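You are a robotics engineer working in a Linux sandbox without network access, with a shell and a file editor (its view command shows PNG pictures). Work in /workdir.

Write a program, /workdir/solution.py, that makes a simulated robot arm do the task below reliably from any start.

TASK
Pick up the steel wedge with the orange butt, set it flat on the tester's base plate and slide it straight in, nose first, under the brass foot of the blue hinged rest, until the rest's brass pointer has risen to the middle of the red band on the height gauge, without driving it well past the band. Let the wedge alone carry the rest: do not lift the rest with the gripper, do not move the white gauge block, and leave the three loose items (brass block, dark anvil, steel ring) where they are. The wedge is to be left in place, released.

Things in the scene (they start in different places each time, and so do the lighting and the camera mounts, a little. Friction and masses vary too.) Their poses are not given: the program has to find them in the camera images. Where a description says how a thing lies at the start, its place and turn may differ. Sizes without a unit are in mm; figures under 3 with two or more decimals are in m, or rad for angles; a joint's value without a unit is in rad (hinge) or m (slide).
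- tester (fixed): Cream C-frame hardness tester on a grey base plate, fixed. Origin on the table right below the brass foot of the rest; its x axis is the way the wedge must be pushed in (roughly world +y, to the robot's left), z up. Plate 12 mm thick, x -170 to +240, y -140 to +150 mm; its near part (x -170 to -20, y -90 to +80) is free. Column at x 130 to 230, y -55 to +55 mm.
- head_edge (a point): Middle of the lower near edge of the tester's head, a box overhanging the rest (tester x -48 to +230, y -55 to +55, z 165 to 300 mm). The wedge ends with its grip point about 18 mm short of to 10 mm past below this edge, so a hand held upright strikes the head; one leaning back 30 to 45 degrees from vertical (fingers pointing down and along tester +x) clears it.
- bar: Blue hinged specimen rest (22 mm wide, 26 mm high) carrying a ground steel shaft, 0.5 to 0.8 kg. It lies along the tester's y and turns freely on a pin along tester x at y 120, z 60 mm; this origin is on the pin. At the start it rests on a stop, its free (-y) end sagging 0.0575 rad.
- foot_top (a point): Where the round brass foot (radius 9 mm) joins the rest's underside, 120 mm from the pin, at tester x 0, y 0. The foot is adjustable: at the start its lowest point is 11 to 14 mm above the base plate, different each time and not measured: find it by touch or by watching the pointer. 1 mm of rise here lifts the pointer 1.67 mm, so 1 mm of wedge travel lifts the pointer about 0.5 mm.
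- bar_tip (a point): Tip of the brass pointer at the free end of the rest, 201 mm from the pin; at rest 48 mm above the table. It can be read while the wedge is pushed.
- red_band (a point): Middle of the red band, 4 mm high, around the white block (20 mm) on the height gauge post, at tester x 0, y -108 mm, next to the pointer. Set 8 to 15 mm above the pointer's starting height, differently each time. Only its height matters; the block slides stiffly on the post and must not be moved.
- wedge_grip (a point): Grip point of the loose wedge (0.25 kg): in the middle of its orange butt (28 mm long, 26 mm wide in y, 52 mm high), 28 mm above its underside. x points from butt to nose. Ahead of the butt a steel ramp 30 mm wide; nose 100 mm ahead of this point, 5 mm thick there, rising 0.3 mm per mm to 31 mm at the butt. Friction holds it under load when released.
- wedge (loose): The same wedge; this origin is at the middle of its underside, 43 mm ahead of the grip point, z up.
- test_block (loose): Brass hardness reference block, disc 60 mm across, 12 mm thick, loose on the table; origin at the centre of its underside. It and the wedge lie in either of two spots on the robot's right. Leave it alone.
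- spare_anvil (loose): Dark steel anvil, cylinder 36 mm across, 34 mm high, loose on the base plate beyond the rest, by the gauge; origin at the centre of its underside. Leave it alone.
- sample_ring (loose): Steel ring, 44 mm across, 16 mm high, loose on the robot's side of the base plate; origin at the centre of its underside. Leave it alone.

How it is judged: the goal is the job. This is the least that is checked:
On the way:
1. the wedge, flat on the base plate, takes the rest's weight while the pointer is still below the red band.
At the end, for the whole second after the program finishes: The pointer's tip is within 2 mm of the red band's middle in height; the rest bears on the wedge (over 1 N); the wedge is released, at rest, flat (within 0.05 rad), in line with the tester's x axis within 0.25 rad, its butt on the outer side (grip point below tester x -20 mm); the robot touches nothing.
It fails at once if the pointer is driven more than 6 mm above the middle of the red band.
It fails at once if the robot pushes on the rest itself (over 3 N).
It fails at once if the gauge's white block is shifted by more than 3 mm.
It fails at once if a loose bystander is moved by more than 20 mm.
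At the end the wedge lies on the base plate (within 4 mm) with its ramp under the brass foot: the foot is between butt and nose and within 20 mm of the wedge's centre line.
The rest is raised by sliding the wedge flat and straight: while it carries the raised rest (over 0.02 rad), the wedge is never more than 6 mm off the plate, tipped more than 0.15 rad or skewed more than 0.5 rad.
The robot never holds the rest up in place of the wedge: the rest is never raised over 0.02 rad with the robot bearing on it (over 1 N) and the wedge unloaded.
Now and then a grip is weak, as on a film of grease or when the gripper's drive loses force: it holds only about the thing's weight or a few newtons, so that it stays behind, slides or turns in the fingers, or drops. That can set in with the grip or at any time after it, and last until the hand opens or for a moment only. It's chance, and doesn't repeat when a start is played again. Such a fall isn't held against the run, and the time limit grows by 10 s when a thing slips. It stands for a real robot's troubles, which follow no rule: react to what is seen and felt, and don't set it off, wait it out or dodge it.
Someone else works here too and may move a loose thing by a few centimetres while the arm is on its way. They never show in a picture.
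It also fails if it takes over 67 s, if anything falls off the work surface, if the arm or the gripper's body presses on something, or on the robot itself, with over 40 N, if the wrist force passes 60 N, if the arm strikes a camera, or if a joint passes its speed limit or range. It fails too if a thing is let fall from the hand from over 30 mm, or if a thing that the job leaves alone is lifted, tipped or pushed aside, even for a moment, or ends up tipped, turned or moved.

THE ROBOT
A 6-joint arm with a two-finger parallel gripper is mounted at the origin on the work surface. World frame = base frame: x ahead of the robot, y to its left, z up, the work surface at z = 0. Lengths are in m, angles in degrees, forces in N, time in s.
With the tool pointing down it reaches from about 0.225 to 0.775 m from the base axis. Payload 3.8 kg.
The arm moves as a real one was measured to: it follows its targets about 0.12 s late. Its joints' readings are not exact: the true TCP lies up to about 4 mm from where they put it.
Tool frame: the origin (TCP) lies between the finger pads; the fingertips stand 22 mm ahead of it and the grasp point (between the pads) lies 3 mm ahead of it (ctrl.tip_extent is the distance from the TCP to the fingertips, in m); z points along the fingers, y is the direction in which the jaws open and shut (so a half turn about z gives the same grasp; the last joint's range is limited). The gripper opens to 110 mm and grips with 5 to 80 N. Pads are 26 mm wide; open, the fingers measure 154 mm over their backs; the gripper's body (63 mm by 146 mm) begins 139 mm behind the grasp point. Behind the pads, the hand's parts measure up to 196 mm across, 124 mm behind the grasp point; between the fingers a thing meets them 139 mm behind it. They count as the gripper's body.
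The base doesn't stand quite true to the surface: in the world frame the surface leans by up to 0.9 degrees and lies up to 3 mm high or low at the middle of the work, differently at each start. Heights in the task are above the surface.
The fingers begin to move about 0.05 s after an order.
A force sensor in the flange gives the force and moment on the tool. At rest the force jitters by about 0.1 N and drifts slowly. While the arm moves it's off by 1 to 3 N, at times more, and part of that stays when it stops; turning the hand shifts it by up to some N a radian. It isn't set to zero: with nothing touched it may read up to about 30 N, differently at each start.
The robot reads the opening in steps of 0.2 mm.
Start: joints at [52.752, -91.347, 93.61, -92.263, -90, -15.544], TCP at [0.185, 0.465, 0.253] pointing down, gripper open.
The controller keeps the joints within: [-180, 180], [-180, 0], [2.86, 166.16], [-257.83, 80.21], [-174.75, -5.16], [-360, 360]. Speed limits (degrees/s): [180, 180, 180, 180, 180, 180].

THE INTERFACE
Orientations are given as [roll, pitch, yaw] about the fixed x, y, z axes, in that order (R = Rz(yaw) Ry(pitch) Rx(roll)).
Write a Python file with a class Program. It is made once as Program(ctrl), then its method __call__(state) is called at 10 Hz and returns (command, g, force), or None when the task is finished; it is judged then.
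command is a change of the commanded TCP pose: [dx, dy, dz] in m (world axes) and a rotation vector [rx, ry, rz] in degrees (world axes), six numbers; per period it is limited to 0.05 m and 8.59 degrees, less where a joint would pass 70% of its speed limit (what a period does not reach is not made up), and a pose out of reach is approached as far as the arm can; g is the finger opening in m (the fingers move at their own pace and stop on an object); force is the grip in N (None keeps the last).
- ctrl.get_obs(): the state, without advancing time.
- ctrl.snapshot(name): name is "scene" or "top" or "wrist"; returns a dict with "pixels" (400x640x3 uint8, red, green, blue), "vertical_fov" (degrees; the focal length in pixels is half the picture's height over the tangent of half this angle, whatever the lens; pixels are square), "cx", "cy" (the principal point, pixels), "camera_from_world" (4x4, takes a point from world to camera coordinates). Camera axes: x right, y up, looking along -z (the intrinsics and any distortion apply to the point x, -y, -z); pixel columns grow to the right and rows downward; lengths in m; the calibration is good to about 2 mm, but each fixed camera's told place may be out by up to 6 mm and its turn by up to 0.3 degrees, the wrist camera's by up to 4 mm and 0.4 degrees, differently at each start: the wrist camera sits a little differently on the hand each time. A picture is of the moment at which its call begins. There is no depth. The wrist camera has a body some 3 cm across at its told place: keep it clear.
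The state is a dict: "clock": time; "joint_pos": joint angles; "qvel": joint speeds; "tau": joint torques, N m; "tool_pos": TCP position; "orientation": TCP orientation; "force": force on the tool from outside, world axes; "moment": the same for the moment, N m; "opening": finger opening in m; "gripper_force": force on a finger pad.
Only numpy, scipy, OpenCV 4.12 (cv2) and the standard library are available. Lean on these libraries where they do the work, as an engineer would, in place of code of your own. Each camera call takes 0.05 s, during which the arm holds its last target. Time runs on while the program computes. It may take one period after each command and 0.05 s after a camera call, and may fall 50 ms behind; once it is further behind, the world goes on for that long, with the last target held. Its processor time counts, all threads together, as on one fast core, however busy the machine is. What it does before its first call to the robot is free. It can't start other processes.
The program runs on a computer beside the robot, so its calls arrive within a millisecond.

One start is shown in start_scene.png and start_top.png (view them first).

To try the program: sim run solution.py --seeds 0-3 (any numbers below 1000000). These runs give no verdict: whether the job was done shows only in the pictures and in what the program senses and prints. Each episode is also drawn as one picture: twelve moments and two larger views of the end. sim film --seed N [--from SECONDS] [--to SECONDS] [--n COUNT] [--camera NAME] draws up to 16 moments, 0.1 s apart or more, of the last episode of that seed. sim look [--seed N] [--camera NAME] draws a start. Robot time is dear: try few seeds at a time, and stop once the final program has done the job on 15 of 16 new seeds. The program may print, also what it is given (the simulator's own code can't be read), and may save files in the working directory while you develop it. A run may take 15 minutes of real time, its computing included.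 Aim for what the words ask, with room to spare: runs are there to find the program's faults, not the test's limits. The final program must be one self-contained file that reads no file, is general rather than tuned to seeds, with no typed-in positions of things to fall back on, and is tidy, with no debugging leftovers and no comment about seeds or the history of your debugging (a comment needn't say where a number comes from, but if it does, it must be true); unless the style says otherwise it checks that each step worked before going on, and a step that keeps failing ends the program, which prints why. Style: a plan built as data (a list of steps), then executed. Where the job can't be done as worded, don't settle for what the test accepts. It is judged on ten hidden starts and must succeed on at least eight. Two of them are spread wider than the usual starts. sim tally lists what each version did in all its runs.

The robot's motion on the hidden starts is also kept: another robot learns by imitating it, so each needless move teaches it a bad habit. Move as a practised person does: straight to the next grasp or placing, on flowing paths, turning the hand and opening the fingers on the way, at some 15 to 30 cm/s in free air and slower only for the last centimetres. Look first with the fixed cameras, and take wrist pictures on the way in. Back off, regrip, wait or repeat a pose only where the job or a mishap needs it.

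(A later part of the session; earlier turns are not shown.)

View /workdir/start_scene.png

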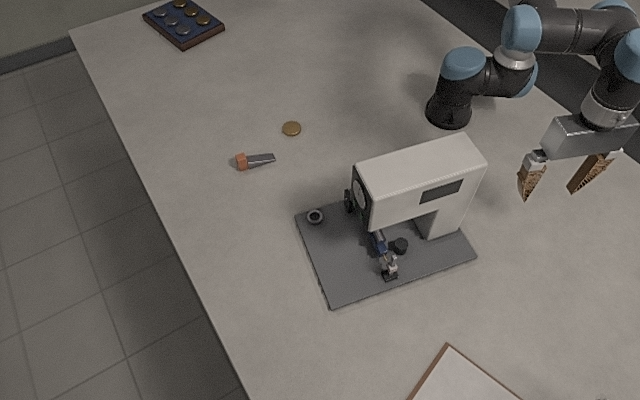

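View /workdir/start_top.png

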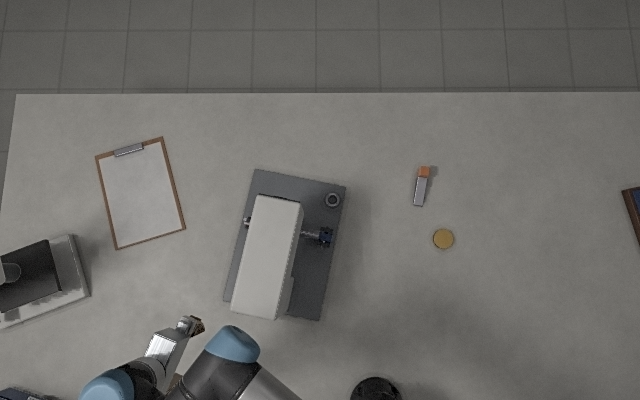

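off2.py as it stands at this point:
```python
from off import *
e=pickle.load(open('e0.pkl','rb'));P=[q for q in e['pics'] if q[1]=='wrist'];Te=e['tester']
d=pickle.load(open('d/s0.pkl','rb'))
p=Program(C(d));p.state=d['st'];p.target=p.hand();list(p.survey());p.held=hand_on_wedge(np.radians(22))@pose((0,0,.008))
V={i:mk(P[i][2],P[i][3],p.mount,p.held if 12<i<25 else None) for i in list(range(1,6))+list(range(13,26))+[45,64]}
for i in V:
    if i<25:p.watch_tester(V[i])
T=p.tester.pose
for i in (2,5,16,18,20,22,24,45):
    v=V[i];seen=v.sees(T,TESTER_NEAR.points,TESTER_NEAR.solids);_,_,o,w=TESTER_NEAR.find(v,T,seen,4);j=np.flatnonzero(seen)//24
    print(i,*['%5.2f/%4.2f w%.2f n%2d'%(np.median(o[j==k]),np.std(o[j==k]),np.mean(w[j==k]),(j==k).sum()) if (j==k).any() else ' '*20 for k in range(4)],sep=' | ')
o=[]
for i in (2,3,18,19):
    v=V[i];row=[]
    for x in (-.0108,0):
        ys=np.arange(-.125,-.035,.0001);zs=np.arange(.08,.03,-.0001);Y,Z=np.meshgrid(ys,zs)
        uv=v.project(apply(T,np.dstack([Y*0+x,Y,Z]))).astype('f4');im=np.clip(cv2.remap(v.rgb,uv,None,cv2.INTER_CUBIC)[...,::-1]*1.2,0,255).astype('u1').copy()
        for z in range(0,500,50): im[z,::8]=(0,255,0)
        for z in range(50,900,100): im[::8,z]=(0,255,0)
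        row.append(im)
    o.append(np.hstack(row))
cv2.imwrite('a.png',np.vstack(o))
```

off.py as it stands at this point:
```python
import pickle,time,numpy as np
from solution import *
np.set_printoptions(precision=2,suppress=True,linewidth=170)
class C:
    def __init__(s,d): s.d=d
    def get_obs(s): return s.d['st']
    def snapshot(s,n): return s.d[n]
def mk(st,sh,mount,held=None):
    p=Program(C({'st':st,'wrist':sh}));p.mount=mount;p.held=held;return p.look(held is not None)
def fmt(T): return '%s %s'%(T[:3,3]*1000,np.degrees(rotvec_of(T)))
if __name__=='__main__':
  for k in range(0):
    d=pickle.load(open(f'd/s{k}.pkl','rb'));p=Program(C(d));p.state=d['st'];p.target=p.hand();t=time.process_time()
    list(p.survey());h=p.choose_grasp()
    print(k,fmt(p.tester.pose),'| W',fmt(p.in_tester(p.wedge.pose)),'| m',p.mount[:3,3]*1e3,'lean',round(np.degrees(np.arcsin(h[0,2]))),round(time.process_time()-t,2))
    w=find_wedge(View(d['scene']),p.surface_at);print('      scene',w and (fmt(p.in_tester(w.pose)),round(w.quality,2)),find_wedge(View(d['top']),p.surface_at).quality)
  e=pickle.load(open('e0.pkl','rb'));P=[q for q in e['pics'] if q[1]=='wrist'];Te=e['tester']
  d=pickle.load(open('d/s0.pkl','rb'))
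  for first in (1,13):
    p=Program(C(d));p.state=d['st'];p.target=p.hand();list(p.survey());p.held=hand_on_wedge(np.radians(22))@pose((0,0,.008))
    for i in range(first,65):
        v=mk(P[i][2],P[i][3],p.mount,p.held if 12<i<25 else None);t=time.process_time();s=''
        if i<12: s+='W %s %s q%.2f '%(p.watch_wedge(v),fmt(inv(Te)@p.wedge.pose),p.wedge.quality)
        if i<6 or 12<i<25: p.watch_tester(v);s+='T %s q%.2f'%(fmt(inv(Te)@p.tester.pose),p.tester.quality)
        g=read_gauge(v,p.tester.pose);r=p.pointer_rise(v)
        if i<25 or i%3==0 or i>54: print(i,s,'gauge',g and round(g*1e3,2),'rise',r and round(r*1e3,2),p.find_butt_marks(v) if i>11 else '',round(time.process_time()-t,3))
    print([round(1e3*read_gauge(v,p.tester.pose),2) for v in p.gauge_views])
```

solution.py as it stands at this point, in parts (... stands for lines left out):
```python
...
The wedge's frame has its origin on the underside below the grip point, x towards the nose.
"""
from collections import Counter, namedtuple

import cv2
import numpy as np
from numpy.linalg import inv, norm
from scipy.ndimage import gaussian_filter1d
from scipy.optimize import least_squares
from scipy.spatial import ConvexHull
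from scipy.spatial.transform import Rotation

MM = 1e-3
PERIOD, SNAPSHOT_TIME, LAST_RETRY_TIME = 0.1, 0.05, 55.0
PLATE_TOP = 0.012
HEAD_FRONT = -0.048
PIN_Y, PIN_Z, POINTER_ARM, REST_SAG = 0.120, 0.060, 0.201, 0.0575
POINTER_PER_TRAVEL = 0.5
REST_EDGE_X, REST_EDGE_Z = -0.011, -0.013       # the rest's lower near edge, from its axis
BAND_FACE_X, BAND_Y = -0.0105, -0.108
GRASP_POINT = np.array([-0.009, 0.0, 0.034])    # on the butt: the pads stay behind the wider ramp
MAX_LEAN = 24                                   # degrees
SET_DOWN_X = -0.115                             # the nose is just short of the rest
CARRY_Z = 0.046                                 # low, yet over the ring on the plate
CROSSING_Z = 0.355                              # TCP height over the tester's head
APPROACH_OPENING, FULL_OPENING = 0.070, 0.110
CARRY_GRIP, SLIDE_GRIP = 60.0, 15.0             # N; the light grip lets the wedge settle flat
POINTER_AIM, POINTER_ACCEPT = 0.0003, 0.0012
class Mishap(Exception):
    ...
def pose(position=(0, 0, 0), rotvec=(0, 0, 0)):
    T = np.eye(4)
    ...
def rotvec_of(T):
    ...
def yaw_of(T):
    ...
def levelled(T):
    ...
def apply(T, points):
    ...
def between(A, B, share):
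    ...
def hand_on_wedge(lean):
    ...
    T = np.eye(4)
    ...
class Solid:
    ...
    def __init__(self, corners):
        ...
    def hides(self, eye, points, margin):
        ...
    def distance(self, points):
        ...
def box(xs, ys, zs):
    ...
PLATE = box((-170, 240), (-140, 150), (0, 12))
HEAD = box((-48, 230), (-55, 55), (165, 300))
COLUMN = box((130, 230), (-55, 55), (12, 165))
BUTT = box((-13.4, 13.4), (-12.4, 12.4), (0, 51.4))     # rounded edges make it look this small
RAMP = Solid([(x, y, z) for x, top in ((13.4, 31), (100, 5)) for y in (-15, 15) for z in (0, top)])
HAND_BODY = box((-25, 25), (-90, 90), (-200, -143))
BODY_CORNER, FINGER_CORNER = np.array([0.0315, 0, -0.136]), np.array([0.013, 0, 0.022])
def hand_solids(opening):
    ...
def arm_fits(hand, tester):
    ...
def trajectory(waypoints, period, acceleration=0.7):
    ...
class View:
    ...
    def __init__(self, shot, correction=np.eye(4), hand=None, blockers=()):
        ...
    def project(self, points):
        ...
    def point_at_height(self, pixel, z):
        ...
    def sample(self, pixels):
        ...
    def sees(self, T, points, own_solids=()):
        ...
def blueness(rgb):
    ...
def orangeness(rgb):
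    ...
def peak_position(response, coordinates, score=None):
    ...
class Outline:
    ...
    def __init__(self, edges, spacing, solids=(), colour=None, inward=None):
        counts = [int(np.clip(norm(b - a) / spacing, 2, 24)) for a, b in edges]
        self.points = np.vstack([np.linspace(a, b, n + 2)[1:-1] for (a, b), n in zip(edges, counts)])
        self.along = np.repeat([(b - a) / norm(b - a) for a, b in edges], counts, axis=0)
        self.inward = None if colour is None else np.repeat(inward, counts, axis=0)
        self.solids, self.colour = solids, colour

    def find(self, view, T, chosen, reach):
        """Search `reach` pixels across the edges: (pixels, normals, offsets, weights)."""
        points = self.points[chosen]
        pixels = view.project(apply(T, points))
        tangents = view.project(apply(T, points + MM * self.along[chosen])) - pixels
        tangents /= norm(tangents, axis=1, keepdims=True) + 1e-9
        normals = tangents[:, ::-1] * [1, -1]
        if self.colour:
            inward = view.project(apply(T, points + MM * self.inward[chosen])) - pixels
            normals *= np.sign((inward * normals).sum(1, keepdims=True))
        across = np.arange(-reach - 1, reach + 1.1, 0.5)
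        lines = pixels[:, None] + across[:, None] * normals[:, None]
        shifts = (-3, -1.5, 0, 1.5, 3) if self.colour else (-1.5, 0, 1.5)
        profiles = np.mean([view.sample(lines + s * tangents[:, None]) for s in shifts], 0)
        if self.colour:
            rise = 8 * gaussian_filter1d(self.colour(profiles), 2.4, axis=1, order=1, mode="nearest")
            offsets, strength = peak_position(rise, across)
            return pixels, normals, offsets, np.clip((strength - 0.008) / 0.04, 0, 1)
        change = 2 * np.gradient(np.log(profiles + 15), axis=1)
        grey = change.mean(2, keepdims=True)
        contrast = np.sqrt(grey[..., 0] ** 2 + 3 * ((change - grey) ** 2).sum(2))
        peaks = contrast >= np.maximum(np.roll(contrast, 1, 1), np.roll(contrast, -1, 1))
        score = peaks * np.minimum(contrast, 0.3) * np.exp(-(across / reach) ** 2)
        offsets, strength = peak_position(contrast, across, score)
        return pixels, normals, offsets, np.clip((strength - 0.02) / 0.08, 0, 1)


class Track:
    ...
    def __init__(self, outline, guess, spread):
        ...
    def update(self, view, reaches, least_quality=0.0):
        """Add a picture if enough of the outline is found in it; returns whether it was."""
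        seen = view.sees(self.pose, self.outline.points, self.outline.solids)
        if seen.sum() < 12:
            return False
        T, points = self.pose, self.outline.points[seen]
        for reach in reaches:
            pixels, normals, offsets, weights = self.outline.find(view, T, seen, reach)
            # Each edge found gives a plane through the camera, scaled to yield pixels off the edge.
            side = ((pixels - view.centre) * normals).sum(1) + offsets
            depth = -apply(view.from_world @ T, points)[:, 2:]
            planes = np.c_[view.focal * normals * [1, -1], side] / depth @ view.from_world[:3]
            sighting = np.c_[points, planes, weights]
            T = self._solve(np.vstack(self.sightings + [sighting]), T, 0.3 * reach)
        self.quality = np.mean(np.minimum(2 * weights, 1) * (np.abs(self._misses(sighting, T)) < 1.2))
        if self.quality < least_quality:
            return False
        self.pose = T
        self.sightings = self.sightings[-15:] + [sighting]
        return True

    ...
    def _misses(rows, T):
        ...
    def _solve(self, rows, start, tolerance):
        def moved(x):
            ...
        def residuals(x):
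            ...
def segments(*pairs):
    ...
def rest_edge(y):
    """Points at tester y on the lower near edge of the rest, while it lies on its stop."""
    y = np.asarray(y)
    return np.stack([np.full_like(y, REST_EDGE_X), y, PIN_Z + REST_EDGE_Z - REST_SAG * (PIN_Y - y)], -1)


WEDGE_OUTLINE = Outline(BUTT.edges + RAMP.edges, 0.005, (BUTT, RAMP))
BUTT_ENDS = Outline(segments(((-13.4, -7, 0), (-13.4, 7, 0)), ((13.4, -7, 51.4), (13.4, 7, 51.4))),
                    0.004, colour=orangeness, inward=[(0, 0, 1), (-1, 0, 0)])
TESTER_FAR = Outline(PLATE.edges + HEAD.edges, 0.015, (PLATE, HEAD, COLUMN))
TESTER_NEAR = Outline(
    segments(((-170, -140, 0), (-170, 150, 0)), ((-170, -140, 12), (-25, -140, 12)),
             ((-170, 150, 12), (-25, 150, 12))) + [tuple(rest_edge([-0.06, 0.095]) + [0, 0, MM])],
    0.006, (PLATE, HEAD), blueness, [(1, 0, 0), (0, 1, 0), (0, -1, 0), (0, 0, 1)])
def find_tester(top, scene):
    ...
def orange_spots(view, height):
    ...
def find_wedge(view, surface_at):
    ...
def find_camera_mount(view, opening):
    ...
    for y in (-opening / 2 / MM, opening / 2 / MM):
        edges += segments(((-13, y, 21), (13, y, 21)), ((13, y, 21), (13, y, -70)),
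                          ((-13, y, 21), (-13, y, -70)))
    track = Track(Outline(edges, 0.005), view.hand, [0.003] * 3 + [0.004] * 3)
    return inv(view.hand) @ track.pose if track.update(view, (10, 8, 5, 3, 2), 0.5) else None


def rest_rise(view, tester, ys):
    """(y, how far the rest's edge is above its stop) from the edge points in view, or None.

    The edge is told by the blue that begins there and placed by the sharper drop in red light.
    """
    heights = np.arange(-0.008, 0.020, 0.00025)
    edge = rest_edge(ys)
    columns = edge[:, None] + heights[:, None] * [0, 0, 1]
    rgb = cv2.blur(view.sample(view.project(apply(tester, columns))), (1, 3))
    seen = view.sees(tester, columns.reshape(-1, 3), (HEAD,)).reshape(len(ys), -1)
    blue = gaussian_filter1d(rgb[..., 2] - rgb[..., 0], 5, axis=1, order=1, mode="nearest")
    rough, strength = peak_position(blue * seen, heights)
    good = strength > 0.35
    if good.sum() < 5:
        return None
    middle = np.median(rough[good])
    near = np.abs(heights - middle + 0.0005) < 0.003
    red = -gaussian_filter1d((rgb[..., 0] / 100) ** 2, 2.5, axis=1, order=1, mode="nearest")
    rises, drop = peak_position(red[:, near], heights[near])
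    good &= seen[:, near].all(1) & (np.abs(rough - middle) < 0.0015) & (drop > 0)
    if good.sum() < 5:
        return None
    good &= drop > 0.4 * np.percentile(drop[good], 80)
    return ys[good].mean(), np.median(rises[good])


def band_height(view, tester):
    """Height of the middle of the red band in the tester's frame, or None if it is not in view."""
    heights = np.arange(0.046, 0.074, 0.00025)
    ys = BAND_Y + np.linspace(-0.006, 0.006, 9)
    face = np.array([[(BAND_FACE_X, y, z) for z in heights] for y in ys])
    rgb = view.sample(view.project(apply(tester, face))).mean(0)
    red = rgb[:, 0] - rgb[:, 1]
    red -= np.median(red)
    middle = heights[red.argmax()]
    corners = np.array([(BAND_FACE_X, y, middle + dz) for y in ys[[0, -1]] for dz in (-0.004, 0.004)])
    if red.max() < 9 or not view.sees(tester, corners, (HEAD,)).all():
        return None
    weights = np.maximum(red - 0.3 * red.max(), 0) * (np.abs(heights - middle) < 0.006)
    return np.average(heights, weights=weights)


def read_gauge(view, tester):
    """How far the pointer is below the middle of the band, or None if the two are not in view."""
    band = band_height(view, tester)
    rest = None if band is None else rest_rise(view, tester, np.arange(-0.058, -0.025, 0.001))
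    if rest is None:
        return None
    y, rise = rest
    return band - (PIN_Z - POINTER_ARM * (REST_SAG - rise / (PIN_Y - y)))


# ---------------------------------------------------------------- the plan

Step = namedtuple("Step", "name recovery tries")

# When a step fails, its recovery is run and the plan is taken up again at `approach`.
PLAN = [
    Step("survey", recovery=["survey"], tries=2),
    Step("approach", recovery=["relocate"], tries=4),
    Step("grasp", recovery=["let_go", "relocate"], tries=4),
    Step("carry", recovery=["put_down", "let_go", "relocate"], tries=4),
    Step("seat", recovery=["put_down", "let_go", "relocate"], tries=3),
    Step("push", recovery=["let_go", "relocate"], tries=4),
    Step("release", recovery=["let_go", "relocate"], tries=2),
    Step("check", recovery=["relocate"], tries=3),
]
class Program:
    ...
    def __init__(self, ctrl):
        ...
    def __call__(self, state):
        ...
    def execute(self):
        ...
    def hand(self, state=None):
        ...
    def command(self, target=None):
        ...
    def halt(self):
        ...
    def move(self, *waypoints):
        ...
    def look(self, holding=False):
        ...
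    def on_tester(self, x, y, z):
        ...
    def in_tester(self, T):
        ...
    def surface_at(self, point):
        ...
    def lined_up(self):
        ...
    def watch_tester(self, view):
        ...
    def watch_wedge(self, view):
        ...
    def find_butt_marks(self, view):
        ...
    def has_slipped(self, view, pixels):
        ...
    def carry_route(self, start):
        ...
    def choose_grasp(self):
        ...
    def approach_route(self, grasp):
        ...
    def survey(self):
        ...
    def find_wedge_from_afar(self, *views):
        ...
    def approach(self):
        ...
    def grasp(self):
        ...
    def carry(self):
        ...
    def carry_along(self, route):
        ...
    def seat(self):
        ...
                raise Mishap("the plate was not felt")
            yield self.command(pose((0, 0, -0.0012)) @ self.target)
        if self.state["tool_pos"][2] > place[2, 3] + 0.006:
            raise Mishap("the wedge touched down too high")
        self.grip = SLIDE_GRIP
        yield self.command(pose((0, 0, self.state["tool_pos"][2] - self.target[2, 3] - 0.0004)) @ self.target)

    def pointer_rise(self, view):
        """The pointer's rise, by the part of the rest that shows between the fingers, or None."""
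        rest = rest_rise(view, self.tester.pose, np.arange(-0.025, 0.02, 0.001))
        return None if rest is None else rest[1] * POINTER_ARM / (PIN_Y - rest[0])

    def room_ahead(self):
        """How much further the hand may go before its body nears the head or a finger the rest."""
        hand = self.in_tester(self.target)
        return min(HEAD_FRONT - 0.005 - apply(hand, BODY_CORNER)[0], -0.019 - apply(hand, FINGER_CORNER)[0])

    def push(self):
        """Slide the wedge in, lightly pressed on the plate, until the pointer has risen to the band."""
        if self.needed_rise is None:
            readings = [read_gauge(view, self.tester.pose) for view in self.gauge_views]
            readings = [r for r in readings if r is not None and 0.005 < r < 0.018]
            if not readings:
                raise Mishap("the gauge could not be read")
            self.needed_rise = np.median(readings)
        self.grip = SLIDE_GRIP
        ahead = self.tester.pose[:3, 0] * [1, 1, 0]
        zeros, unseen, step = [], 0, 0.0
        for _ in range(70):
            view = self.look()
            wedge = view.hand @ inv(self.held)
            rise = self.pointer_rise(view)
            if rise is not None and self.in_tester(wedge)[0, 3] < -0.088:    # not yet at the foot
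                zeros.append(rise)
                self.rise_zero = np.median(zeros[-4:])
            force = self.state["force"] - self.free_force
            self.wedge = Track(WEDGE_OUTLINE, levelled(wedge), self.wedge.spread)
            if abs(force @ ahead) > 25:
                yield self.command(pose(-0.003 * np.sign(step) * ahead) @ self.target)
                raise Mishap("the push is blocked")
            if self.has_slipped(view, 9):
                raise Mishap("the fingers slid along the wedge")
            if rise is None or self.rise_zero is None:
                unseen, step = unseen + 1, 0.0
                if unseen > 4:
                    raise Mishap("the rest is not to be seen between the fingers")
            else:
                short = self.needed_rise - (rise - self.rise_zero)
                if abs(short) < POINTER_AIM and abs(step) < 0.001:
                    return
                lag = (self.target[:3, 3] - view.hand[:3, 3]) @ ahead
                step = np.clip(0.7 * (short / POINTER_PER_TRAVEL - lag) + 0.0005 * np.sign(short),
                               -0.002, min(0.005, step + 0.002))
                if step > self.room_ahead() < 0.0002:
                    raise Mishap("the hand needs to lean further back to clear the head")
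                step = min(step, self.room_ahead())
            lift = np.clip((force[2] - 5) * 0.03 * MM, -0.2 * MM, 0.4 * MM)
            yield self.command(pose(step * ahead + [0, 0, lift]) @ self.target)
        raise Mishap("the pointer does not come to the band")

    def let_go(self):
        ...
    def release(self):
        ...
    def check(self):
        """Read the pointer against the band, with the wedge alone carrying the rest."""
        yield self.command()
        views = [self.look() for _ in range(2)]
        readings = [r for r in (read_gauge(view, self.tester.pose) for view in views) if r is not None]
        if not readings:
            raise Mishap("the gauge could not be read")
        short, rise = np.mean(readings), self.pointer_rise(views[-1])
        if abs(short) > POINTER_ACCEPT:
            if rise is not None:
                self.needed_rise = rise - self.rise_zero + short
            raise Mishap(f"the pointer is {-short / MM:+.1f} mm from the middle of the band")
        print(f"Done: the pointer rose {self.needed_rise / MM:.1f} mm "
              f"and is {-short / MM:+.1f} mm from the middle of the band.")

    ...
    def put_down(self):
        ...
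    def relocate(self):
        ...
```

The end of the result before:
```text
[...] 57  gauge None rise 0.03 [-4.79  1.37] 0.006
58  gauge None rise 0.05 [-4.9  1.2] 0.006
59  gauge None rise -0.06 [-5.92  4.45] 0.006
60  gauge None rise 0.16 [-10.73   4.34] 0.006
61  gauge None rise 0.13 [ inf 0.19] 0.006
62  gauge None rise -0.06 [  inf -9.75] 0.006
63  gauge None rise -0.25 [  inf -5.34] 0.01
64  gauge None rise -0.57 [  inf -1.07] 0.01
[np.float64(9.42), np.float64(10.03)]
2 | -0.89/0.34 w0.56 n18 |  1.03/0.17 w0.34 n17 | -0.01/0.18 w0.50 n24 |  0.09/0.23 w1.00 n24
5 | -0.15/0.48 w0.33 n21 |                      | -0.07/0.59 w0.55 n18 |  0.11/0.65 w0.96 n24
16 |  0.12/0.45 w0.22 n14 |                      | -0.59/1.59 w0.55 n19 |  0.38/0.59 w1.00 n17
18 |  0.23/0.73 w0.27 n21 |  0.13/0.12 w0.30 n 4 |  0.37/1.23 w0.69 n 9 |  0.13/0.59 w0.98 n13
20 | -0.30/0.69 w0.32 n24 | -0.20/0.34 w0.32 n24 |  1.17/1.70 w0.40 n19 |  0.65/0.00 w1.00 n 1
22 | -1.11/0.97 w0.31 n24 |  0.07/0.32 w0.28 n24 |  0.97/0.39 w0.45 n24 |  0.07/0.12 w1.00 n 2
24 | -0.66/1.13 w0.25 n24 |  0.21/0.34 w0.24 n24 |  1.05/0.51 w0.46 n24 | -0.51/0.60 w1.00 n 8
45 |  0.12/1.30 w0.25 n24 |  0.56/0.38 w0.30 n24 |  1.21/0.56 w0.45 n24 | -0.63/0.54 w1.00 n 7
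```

```bash
cd /workdir; python3 - <<'E'
s=open('solution.py').read()
s=s.replace('''    def find(self, view, T, chosen, reach):''','''    def in_view(self, view, T):
        seen = view.sees(T, self.points, self.solids)
        if self.colour:                          # from the outward side the colour ends elsewhere
            seen &= ((apply(inv(T), view.eye) - self.points) * self.inward).sum(1) > 0
        return seen

    def find(self, view, T, chosen, reach):''')
s=s.replace("seen = view.sees(self.pose, self.outline.points, self.outline.solids)","seen = self.outline.in_view(view, self.pose)")
s=s.replace("blueness, [(1, 0, 0), (0, 1, 0)","blueness, [(0, 0, 1), (0, 1, 0)")
open('solution.py','w').write(s)
s=open('off2.py').read()
s=s[:s.index('for i in (2,5,16')]+'''
print(fmt(inv(Te)@T))
o=[]
for i in (27,36,45,54,56,58):
    v=mk(P[i][2],P[i][3],p.mount);ys=np.arange(-.025,.02,.001);h=np.arange(-.004,.004,.00025)
    col=rest_edge(ys)[:,None]+h[:,None]*[0,0,1];rgb=cv2.blur(v.sample(v.project(apply(T,col))),(1,3))
    print(i)
    for nm,ch in (('r1',-rgb[...,0]),('r2',-rgb[...,0]**2),('r3',-rgb[...,0]**3),('b-r',rgb[...,2]-rgb[...,0]),('b2-r2',rgb[...,2]**2-rgb[...,0]**2)):
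        z,g=peak_position(gaussian_filter1d(ch,4,axis=1,order=1,mode='nearest'),h);print('  %6s'%nm,*['%5.2f'%x for x in z[::3]*1e3])
    h=np.arange(.01,-.01,-.00005);col=rest_edge(np.arange(-.025,.02,.00005))[None]+h[:,None,None]*[0,0,1]
    im=np.clip(v.sample(v.project(apply(T,col)))[...,::-1]*1.6,0,255).astype('u1').copy();im[200,::10]=(0,255,0);o.append(im)
cv2.imwrite('a.png',np.vstack([np.hstack(o[i:i+2]) for i in (0,2,4)]))
'''
open('off3.py','w').write(s)
E
python3 off3.py
```

View /workdir/a.png

```text
[12.9  -0.87  5.07] [-0.42 -0.68 -0.15]
27
      r1  1.64  1.81  1.73  1.25  1.06  0.60  0.66  0.63  1.05  0.22  0.88  0.67  0.20  0.20  0.16
      r2  1.63  1.78  1.71  1.24  1.03  0.60  0.59 -2.68  0.97  0.15 -3.08  0.62 -0.02 -0.07 -0.12
      r3  1.61  1.76  1.69  1.22  1.00  0.60  0.52 -2.86 -3.02 -2.98 -3.15 -3.15 -0.21 -0.28 -0.34
     b-r  0.59  0.43  0.06 -0.05  0.09  0.10 -0.04 -0.31 -0.47 -0.44 -0.54 -0.31  0.11  0.48  0.58
   b2-r2 -0.37 -0.25 -0.20 -0.52 -0.32 -0.11 -0.27 -0.46 -0.44 -0.44 -0.40 -0.26 -1.16 -1.50 -1.43
36
      r1  1.26  1.28  1.06  1.07  1.27  1.28  0.62  0.50  0.39 -3.01  0.65  0.73  0.20  0.12  0.11
      r2  1.24  1.26  1.00  1.06  1.22  1.24  0.54  0.41  0.17 -3.08  0.57  0.68 -0.07 -0.19 -0.18
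      r3  1.22  1.24  0.95  1.05  1.18  1.21  0.46  0.32 -0.07 -3.14  0.49  0.63 -0.27 -0.41 -0.40
     b-r  0.10  0.15  0.00 -0.11 -0.02  0.21 -0.15 -0.52 -0.54 -0.64 -0.51 -0.29  0.26  0.73  0.62
   b2-r2 -0.51 -0.53 -0.54 -0.58 -0.54 -0.33 -0.55 -0.65 -0.55 -0.56 -0.34 -0.49 -1.32 -1.61 -1.53
45
      r1  1.09  0.98  1.30  1.09  0.61  0.83 -0.04  0.09  0.20  0.18  0.36  0.62 -0.07 -0.05  0.01
      r2  1.04  0.94  1.26  1.04  0.60  0.78 -0.21 -0.13  0.08  0.08  0.29  0.46 -0.33 -0.33 -0.23
      r3  0.99  0.90  1.21  0.99  0.59  0.74 -0.37 -0.37 -0.06 -0.01  0.23  0.32 -0.53 -0.56 -0.41
     b-r -0.08 -0.26 -0.22 -0.23 -0.03 -0.09 -0.10 -0.44 -0.54 -0.51 -0.51 -0.30  0.08  0.24  0.18
   b2-r2 -0.34 -1.08 -0.80 -0.81 -0.81 -0.66 -0.59 -0.67 -0.57 -0.24 -0.27 -0.42 -1.36 -1.81 -0.91
54
      r1  2.16  0.75  0.87  0.78 -1.07 -0.94 -0.63 -0.22  0.32 -0.06 -0.25 -0.34 -0.35 -0.25 -0.19
      r2  2.09  0.71  0.82  0.77 -1.34 -1.22 -0.98 -0.48  0.26 -0.10 -0.41 -0.53 -0.58 -0.47 -0.32
      r3  2.03  0.68  0.78  0.76 -1.67 -1.41 -1.25 -0.87 -2.84 -0.15 -2.88 -0.74 -0.75 -0.63 -0.45
     b-r  1.86  0.63 -0.01 -0.32 -0.21  0.04 -0.05 -0.58 -1.00 -0.99 -0.94 -0.69 -0.29 -0.04  0.53
   b2-r2  1.87  0.41 -1.07 -0.90  1.18 -1.46 -1.03 -0.99 -0.98 -0.76 -0.91 -1.03 -1.41 -1.94 -0.32
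56
      r1  2.38 -0.50  1.82  1.76  1.09  0.54  0.72  0.82  0.79  1.16  0.96  0.97  0.31  0.43  0.34
      r2  2.32 -0.63  1.78  1.74  0.98  0.33  0.57  0.77  0.78  1.15 -2.86  0.90  0.08  0.21  0.23
      r3  2.25 -0.73  1.74  1.72  0.88  0.14  0.45  0.71  0.77  1.14 -2.90  0.85 -0.13  0.04  0.13
     b-r  2.54  0.98  0.40  0.58  0.86  0.70  0.36 -0.12 -0.42 -0.39 -0.26 -0.21  0.37  0.88  0.36
   b2-r2  2.40 -0.45 -0.18 -0.22 -0.45 -0.89 -0.20 -0.01  0.15  0.26  0.14 -0.05 -0.58 -1.11  0.14
58
      r1  1.81  1.77  1.53  1.47  0.83  0.46  0.41  0.26  1.25  1.03  0.92  0.49  0.13  0.22  0.25
      r2  1.78  1.74  1.52  1.42  0.71  0.26  0.19  0.05  1.24  1.02  0.90  0.43 -0.08  0.03 -0.00
      r3  1.75  1.71  1.51  1.38  0.60  0.09 -0.02 -0.37  1.23  1.00  0.89  0.37 -0.26 -0.11 -0.18
     b-r  0.59  0.55  0.44  0.39  0.42  0.54  0.31 -0.22 -0.34 -0.47 -0.51 -0.16  0.44  0.69  0.98
   b2-r2 -0.17 -0.30 -0.24 -0.60 -0.81 -0.99 -0.43 -0.39  0.31  0.10  0.08 -0.13 -0.63 -1.38 -1.66
```

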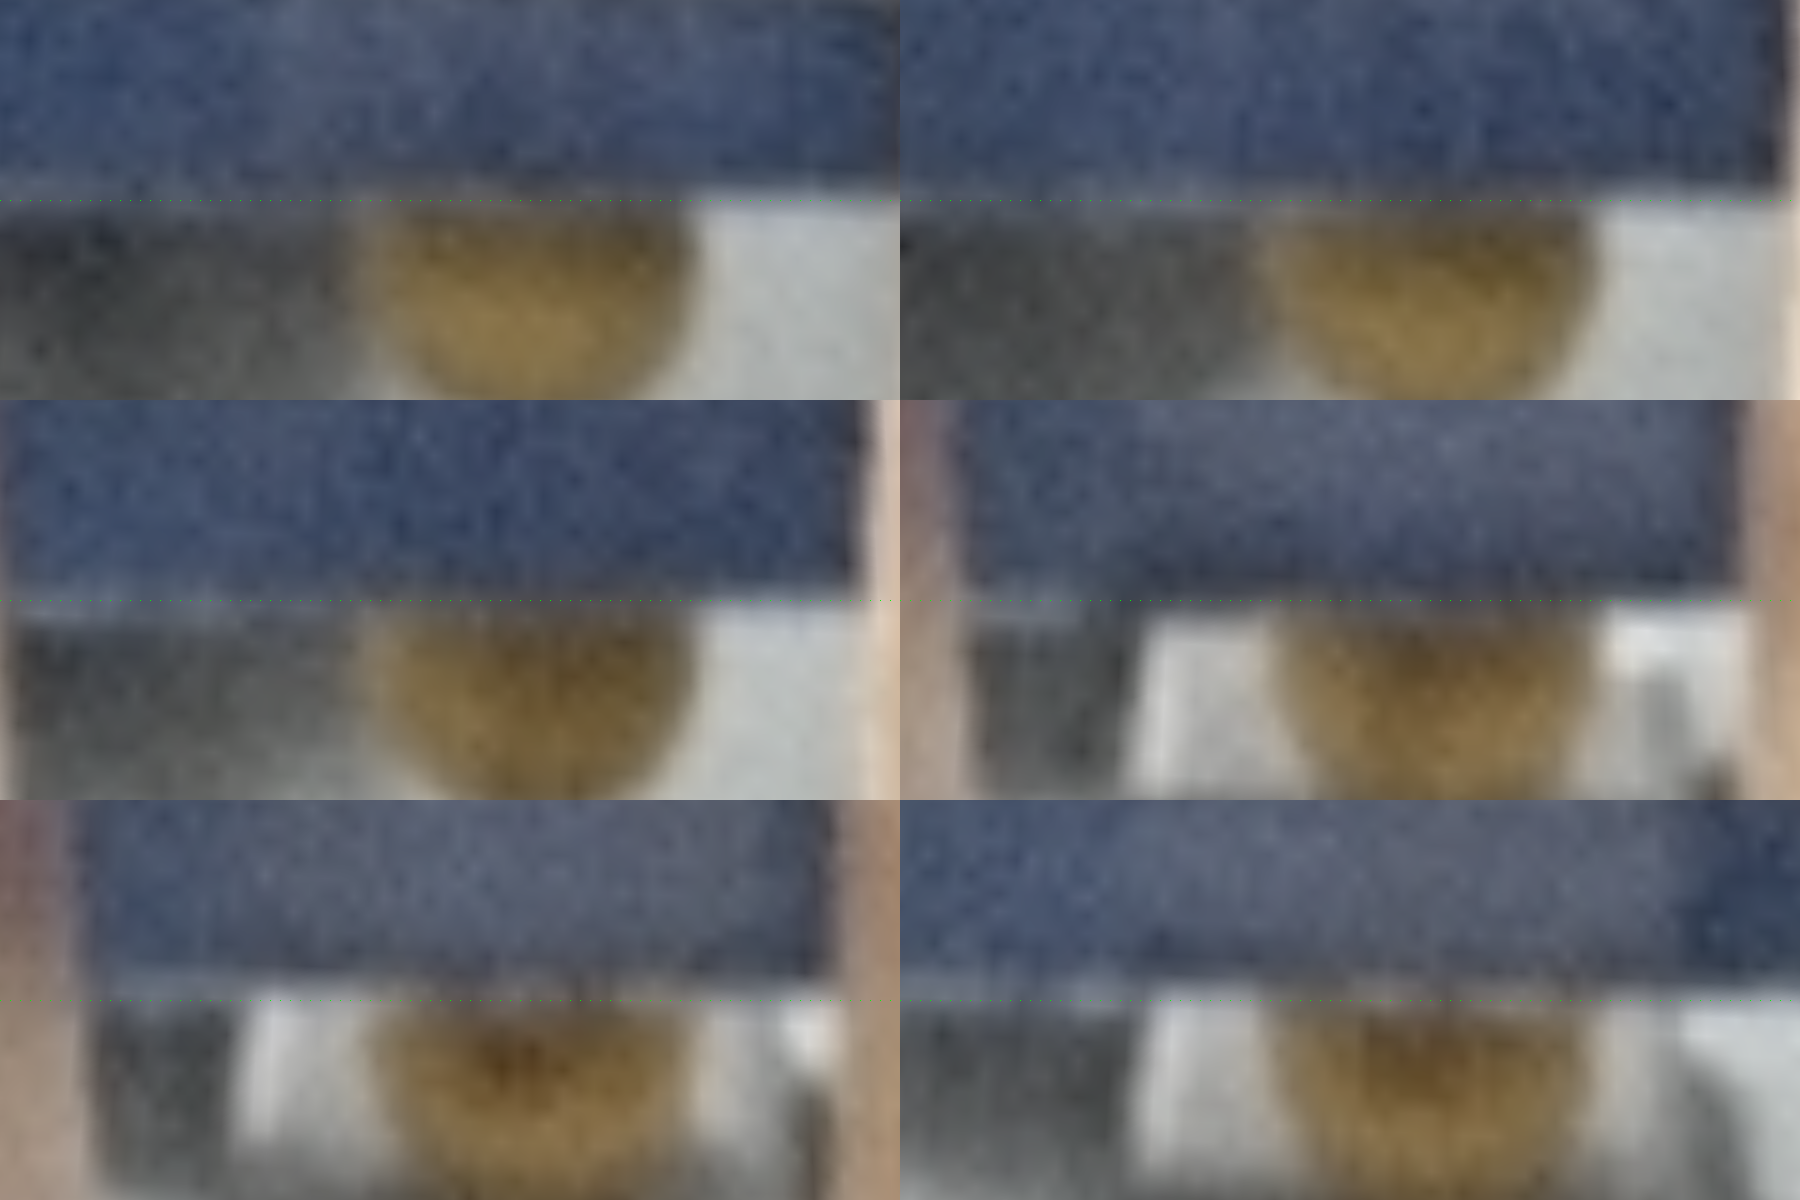

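```bash
cd /workdir; python3 - <<'E'
s=open('solution.py').read()
a=s.index('def rest_rise');b=s.index('def band_height')
s=s[:a]+'''def pointer_rise(view, tester, y_from, y_to):
    """How far the pointer is above its resting height, by the rest's blue edge, or None."""
    rises, ys = np.arange(-0.010, 0.026, 0.0003), np.arange(y_from, y_to, 0.001)
    lift = np.outer((PIN_Y - ys) / POINTER_ARM, rises)
    grid = rest_edge(ys)[:, None] + lift[..., None] * [0, 0, 1]
    # The power evens out the pull of a bright background on the edge's place.
    light = (view.sample(view.project(apply(tester, grid))) / 60) ** EXPO
    slope = gaussian_filter1d(light[..., 2] - light[..., 0], 5, axis=1, order=1, mode="nearest")
    seen = view.sees(tester, grid.reshape(-1, 3), (HEAD,)).reshape(lift.shape)
    seen = minimum_filter1d(seen, 15, axis=1)
    count = seen.sum(0)
    (rise,), (strength,) = peak_position(((slope * seen).sum(0) / np.maximum(count, 6))[None], rises)
    return rise if strength > 0.01 and np.interp(rise, rises, minimum_filter1d(count, 5)) >= 6 else None


'''+s[b:]
a=s.index('    rest = None if band');b=s.index('# ---------------------------------------------------------------- the plan')
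s=s[:a]+'''    rise = None if band is None else pointer_rise(view, tester, -0.058, -0.028)
    return None if rise is None else band - (PIN_Z - POINTER_ARM * REST_SAG + rise)


'''+s[b:]
a=s.index('    def pointer_rise(self');b=s.index('    def room_ahead')
s=s[:a]+'''    def rise_at_foot(self, view):
        """The pointer's rise, by the part of the rest that shows between the fingers, or None."""
        return pointer_rise(view, self.tester.pose, -0.012, 0.012)

'''+s[b:]
s=s.replace('self.pointer_rise(','self.rise_at_foot(').replace('import gaussian_filter1d','import gaussian_filter1d, minimum_filter1d').replace('MM = 1e-3','MM = 1e-3\nEXPO=1.3')
open('solution.py','w').write(s)
s=open('off.py').read().replace('p.pointer_rise','p.rise_at_foot')
open('off.py','w').write(s)
s=open('off2.py').read()
s=s[:s.index('for i in (2,5,16')]+'''
import solution
U={i:mk(P[i][2],P[i][3],p.mount) for i in range(24,62)}
f=lambda x:' None' if x is None else '%5.2f'%(x*1e3)
for ex in (1,1.2,1.4,1.6):
    solution.EXPO=ex
    print(ex,*[f(read_gauge(V[i],T)) for i in (1,2,3,18,19)],'|',*[f(p.rise_at_foot(U[i])) for i in list(range(24,50,2))+list(range(50,62))])
'''
open('off3.py','w').write(s)
E
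python3 off3.py; python3 off.py | grep -E "^(1[0-9]|2[0-4]|\[)" | tail -13
```

```text
1  None  None  5.97  6.72  7.18 | -0.61 -0.56 -0.52 -0.53 -0.54 -0.59 -0.58 -0.63 -0.54 -0.54 -0.62 -0.47 -0.63 -0.75 -0.71 -0.84 -0.99 -1.02 -0.94 -0.17 -0.17 -0.24 -0.25  0.30  0.21
1.2  None  None  7.98  7.70  8.33 | -0.65 -0.56 -0.51 -0.56 -0.58 -0.61 -0.65 -0.68 -0.65 -0.66 -0.71 -0.60 -0.76 -0.85 -0.72 -0.90 -1.07 -1.17 -1.07 -0.15 -0.17 -0.25 -0.38  0.03 -0.13
1.4  None  None  9.44  8.86  9.43 | -0.68 -0.56 -0.51 -0.60 -0.62 -0.64 -0.72 -0.73 -0.75 -0.77 -0.80 -0.71 -0.88 -0.94 -0.73 -0.96 -1.15 -1.32 -1.18 -0.15 -0.18 -0.27 -0.49 -0.20 -0.42
1.6  None  None 10.20  9.50 10.06 | -0.72 -0.58 -0.52 -0.65 -0.67 -0.67 -0.79 -0.77 -0.84 -0.87 -0.88 -0.81 -0.99 -1.03 -0.76 -1.02 -1.25 -1.47 -1.29 -0.16 -0.21 -0.31 -0.61 -0.40 -0.67
13 T [11.77  2.44  4.01] [ 0.04  0.02 -0.33] q0.43 gauge None rise None [-2.81  2.08] 0.022
14 T [10.83  1.86  5.36] [ 0.03 -0.01 -0.28] q0.65 gauge None rise None [-3.47  2.44] 0.017
15 T [10.92  1.75  5.54] [-0.05 -0.02 -0.21] q0.73 gauge None rise None [-3.13  2.17] 0.018
16 T [11.21  1.46  5.54] [-0.09 -0.06 -0.16] q0.75 gauge None rise 1.07 [-3.1  1.6] 0.012
17 T [11.65  1.22  5.6 ] [-0.23 -0.11 -0.04] q0.78 gauge None rise 0.1 [-3.17  1.65] 0.012
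18 T [12.01 -0.32  5.42] [-0.29 -0.12  0.02] q0.70 gauge 8.22 rise -0.44 [-2.9   1.95] 0.025
19 T [12.52 -0.58  5.19] [-0.22 -0.28  0.07] q0.62 gauge 8.91 rise None [-4.87  2.75] 0.025
20 T [12.8  -1.2   4.99] [-0.15 -0.41  0.02] q0.67 gauge None rise None [-3.38  2.74] 0.025
21 T [13.04 -1.49  4.85] [-0.14 -0.5  -0.01] q0.66 gauge None rise None [-2.7   2.59] 0.014
22 T [13.03 -1.64  4.81] [-0.14 -0.53 -0.09] q0.63 gauge None rise -0.31 [-2.91  1.01] 0.015
23 T [13.05 -1.8   4.76] [-0.16 -0.58 -0.17] q0.65 gauge None rise -0.49 [-3.22  1.44] 0.015
24 T [13.03 -1.91  4.69] [-0.15 -0.6  -0.22] q0.64 gauge None rise -0.32 [-4.48  1.35] 0.015
[np.float64(8.7), np.float64(9.28)]
```

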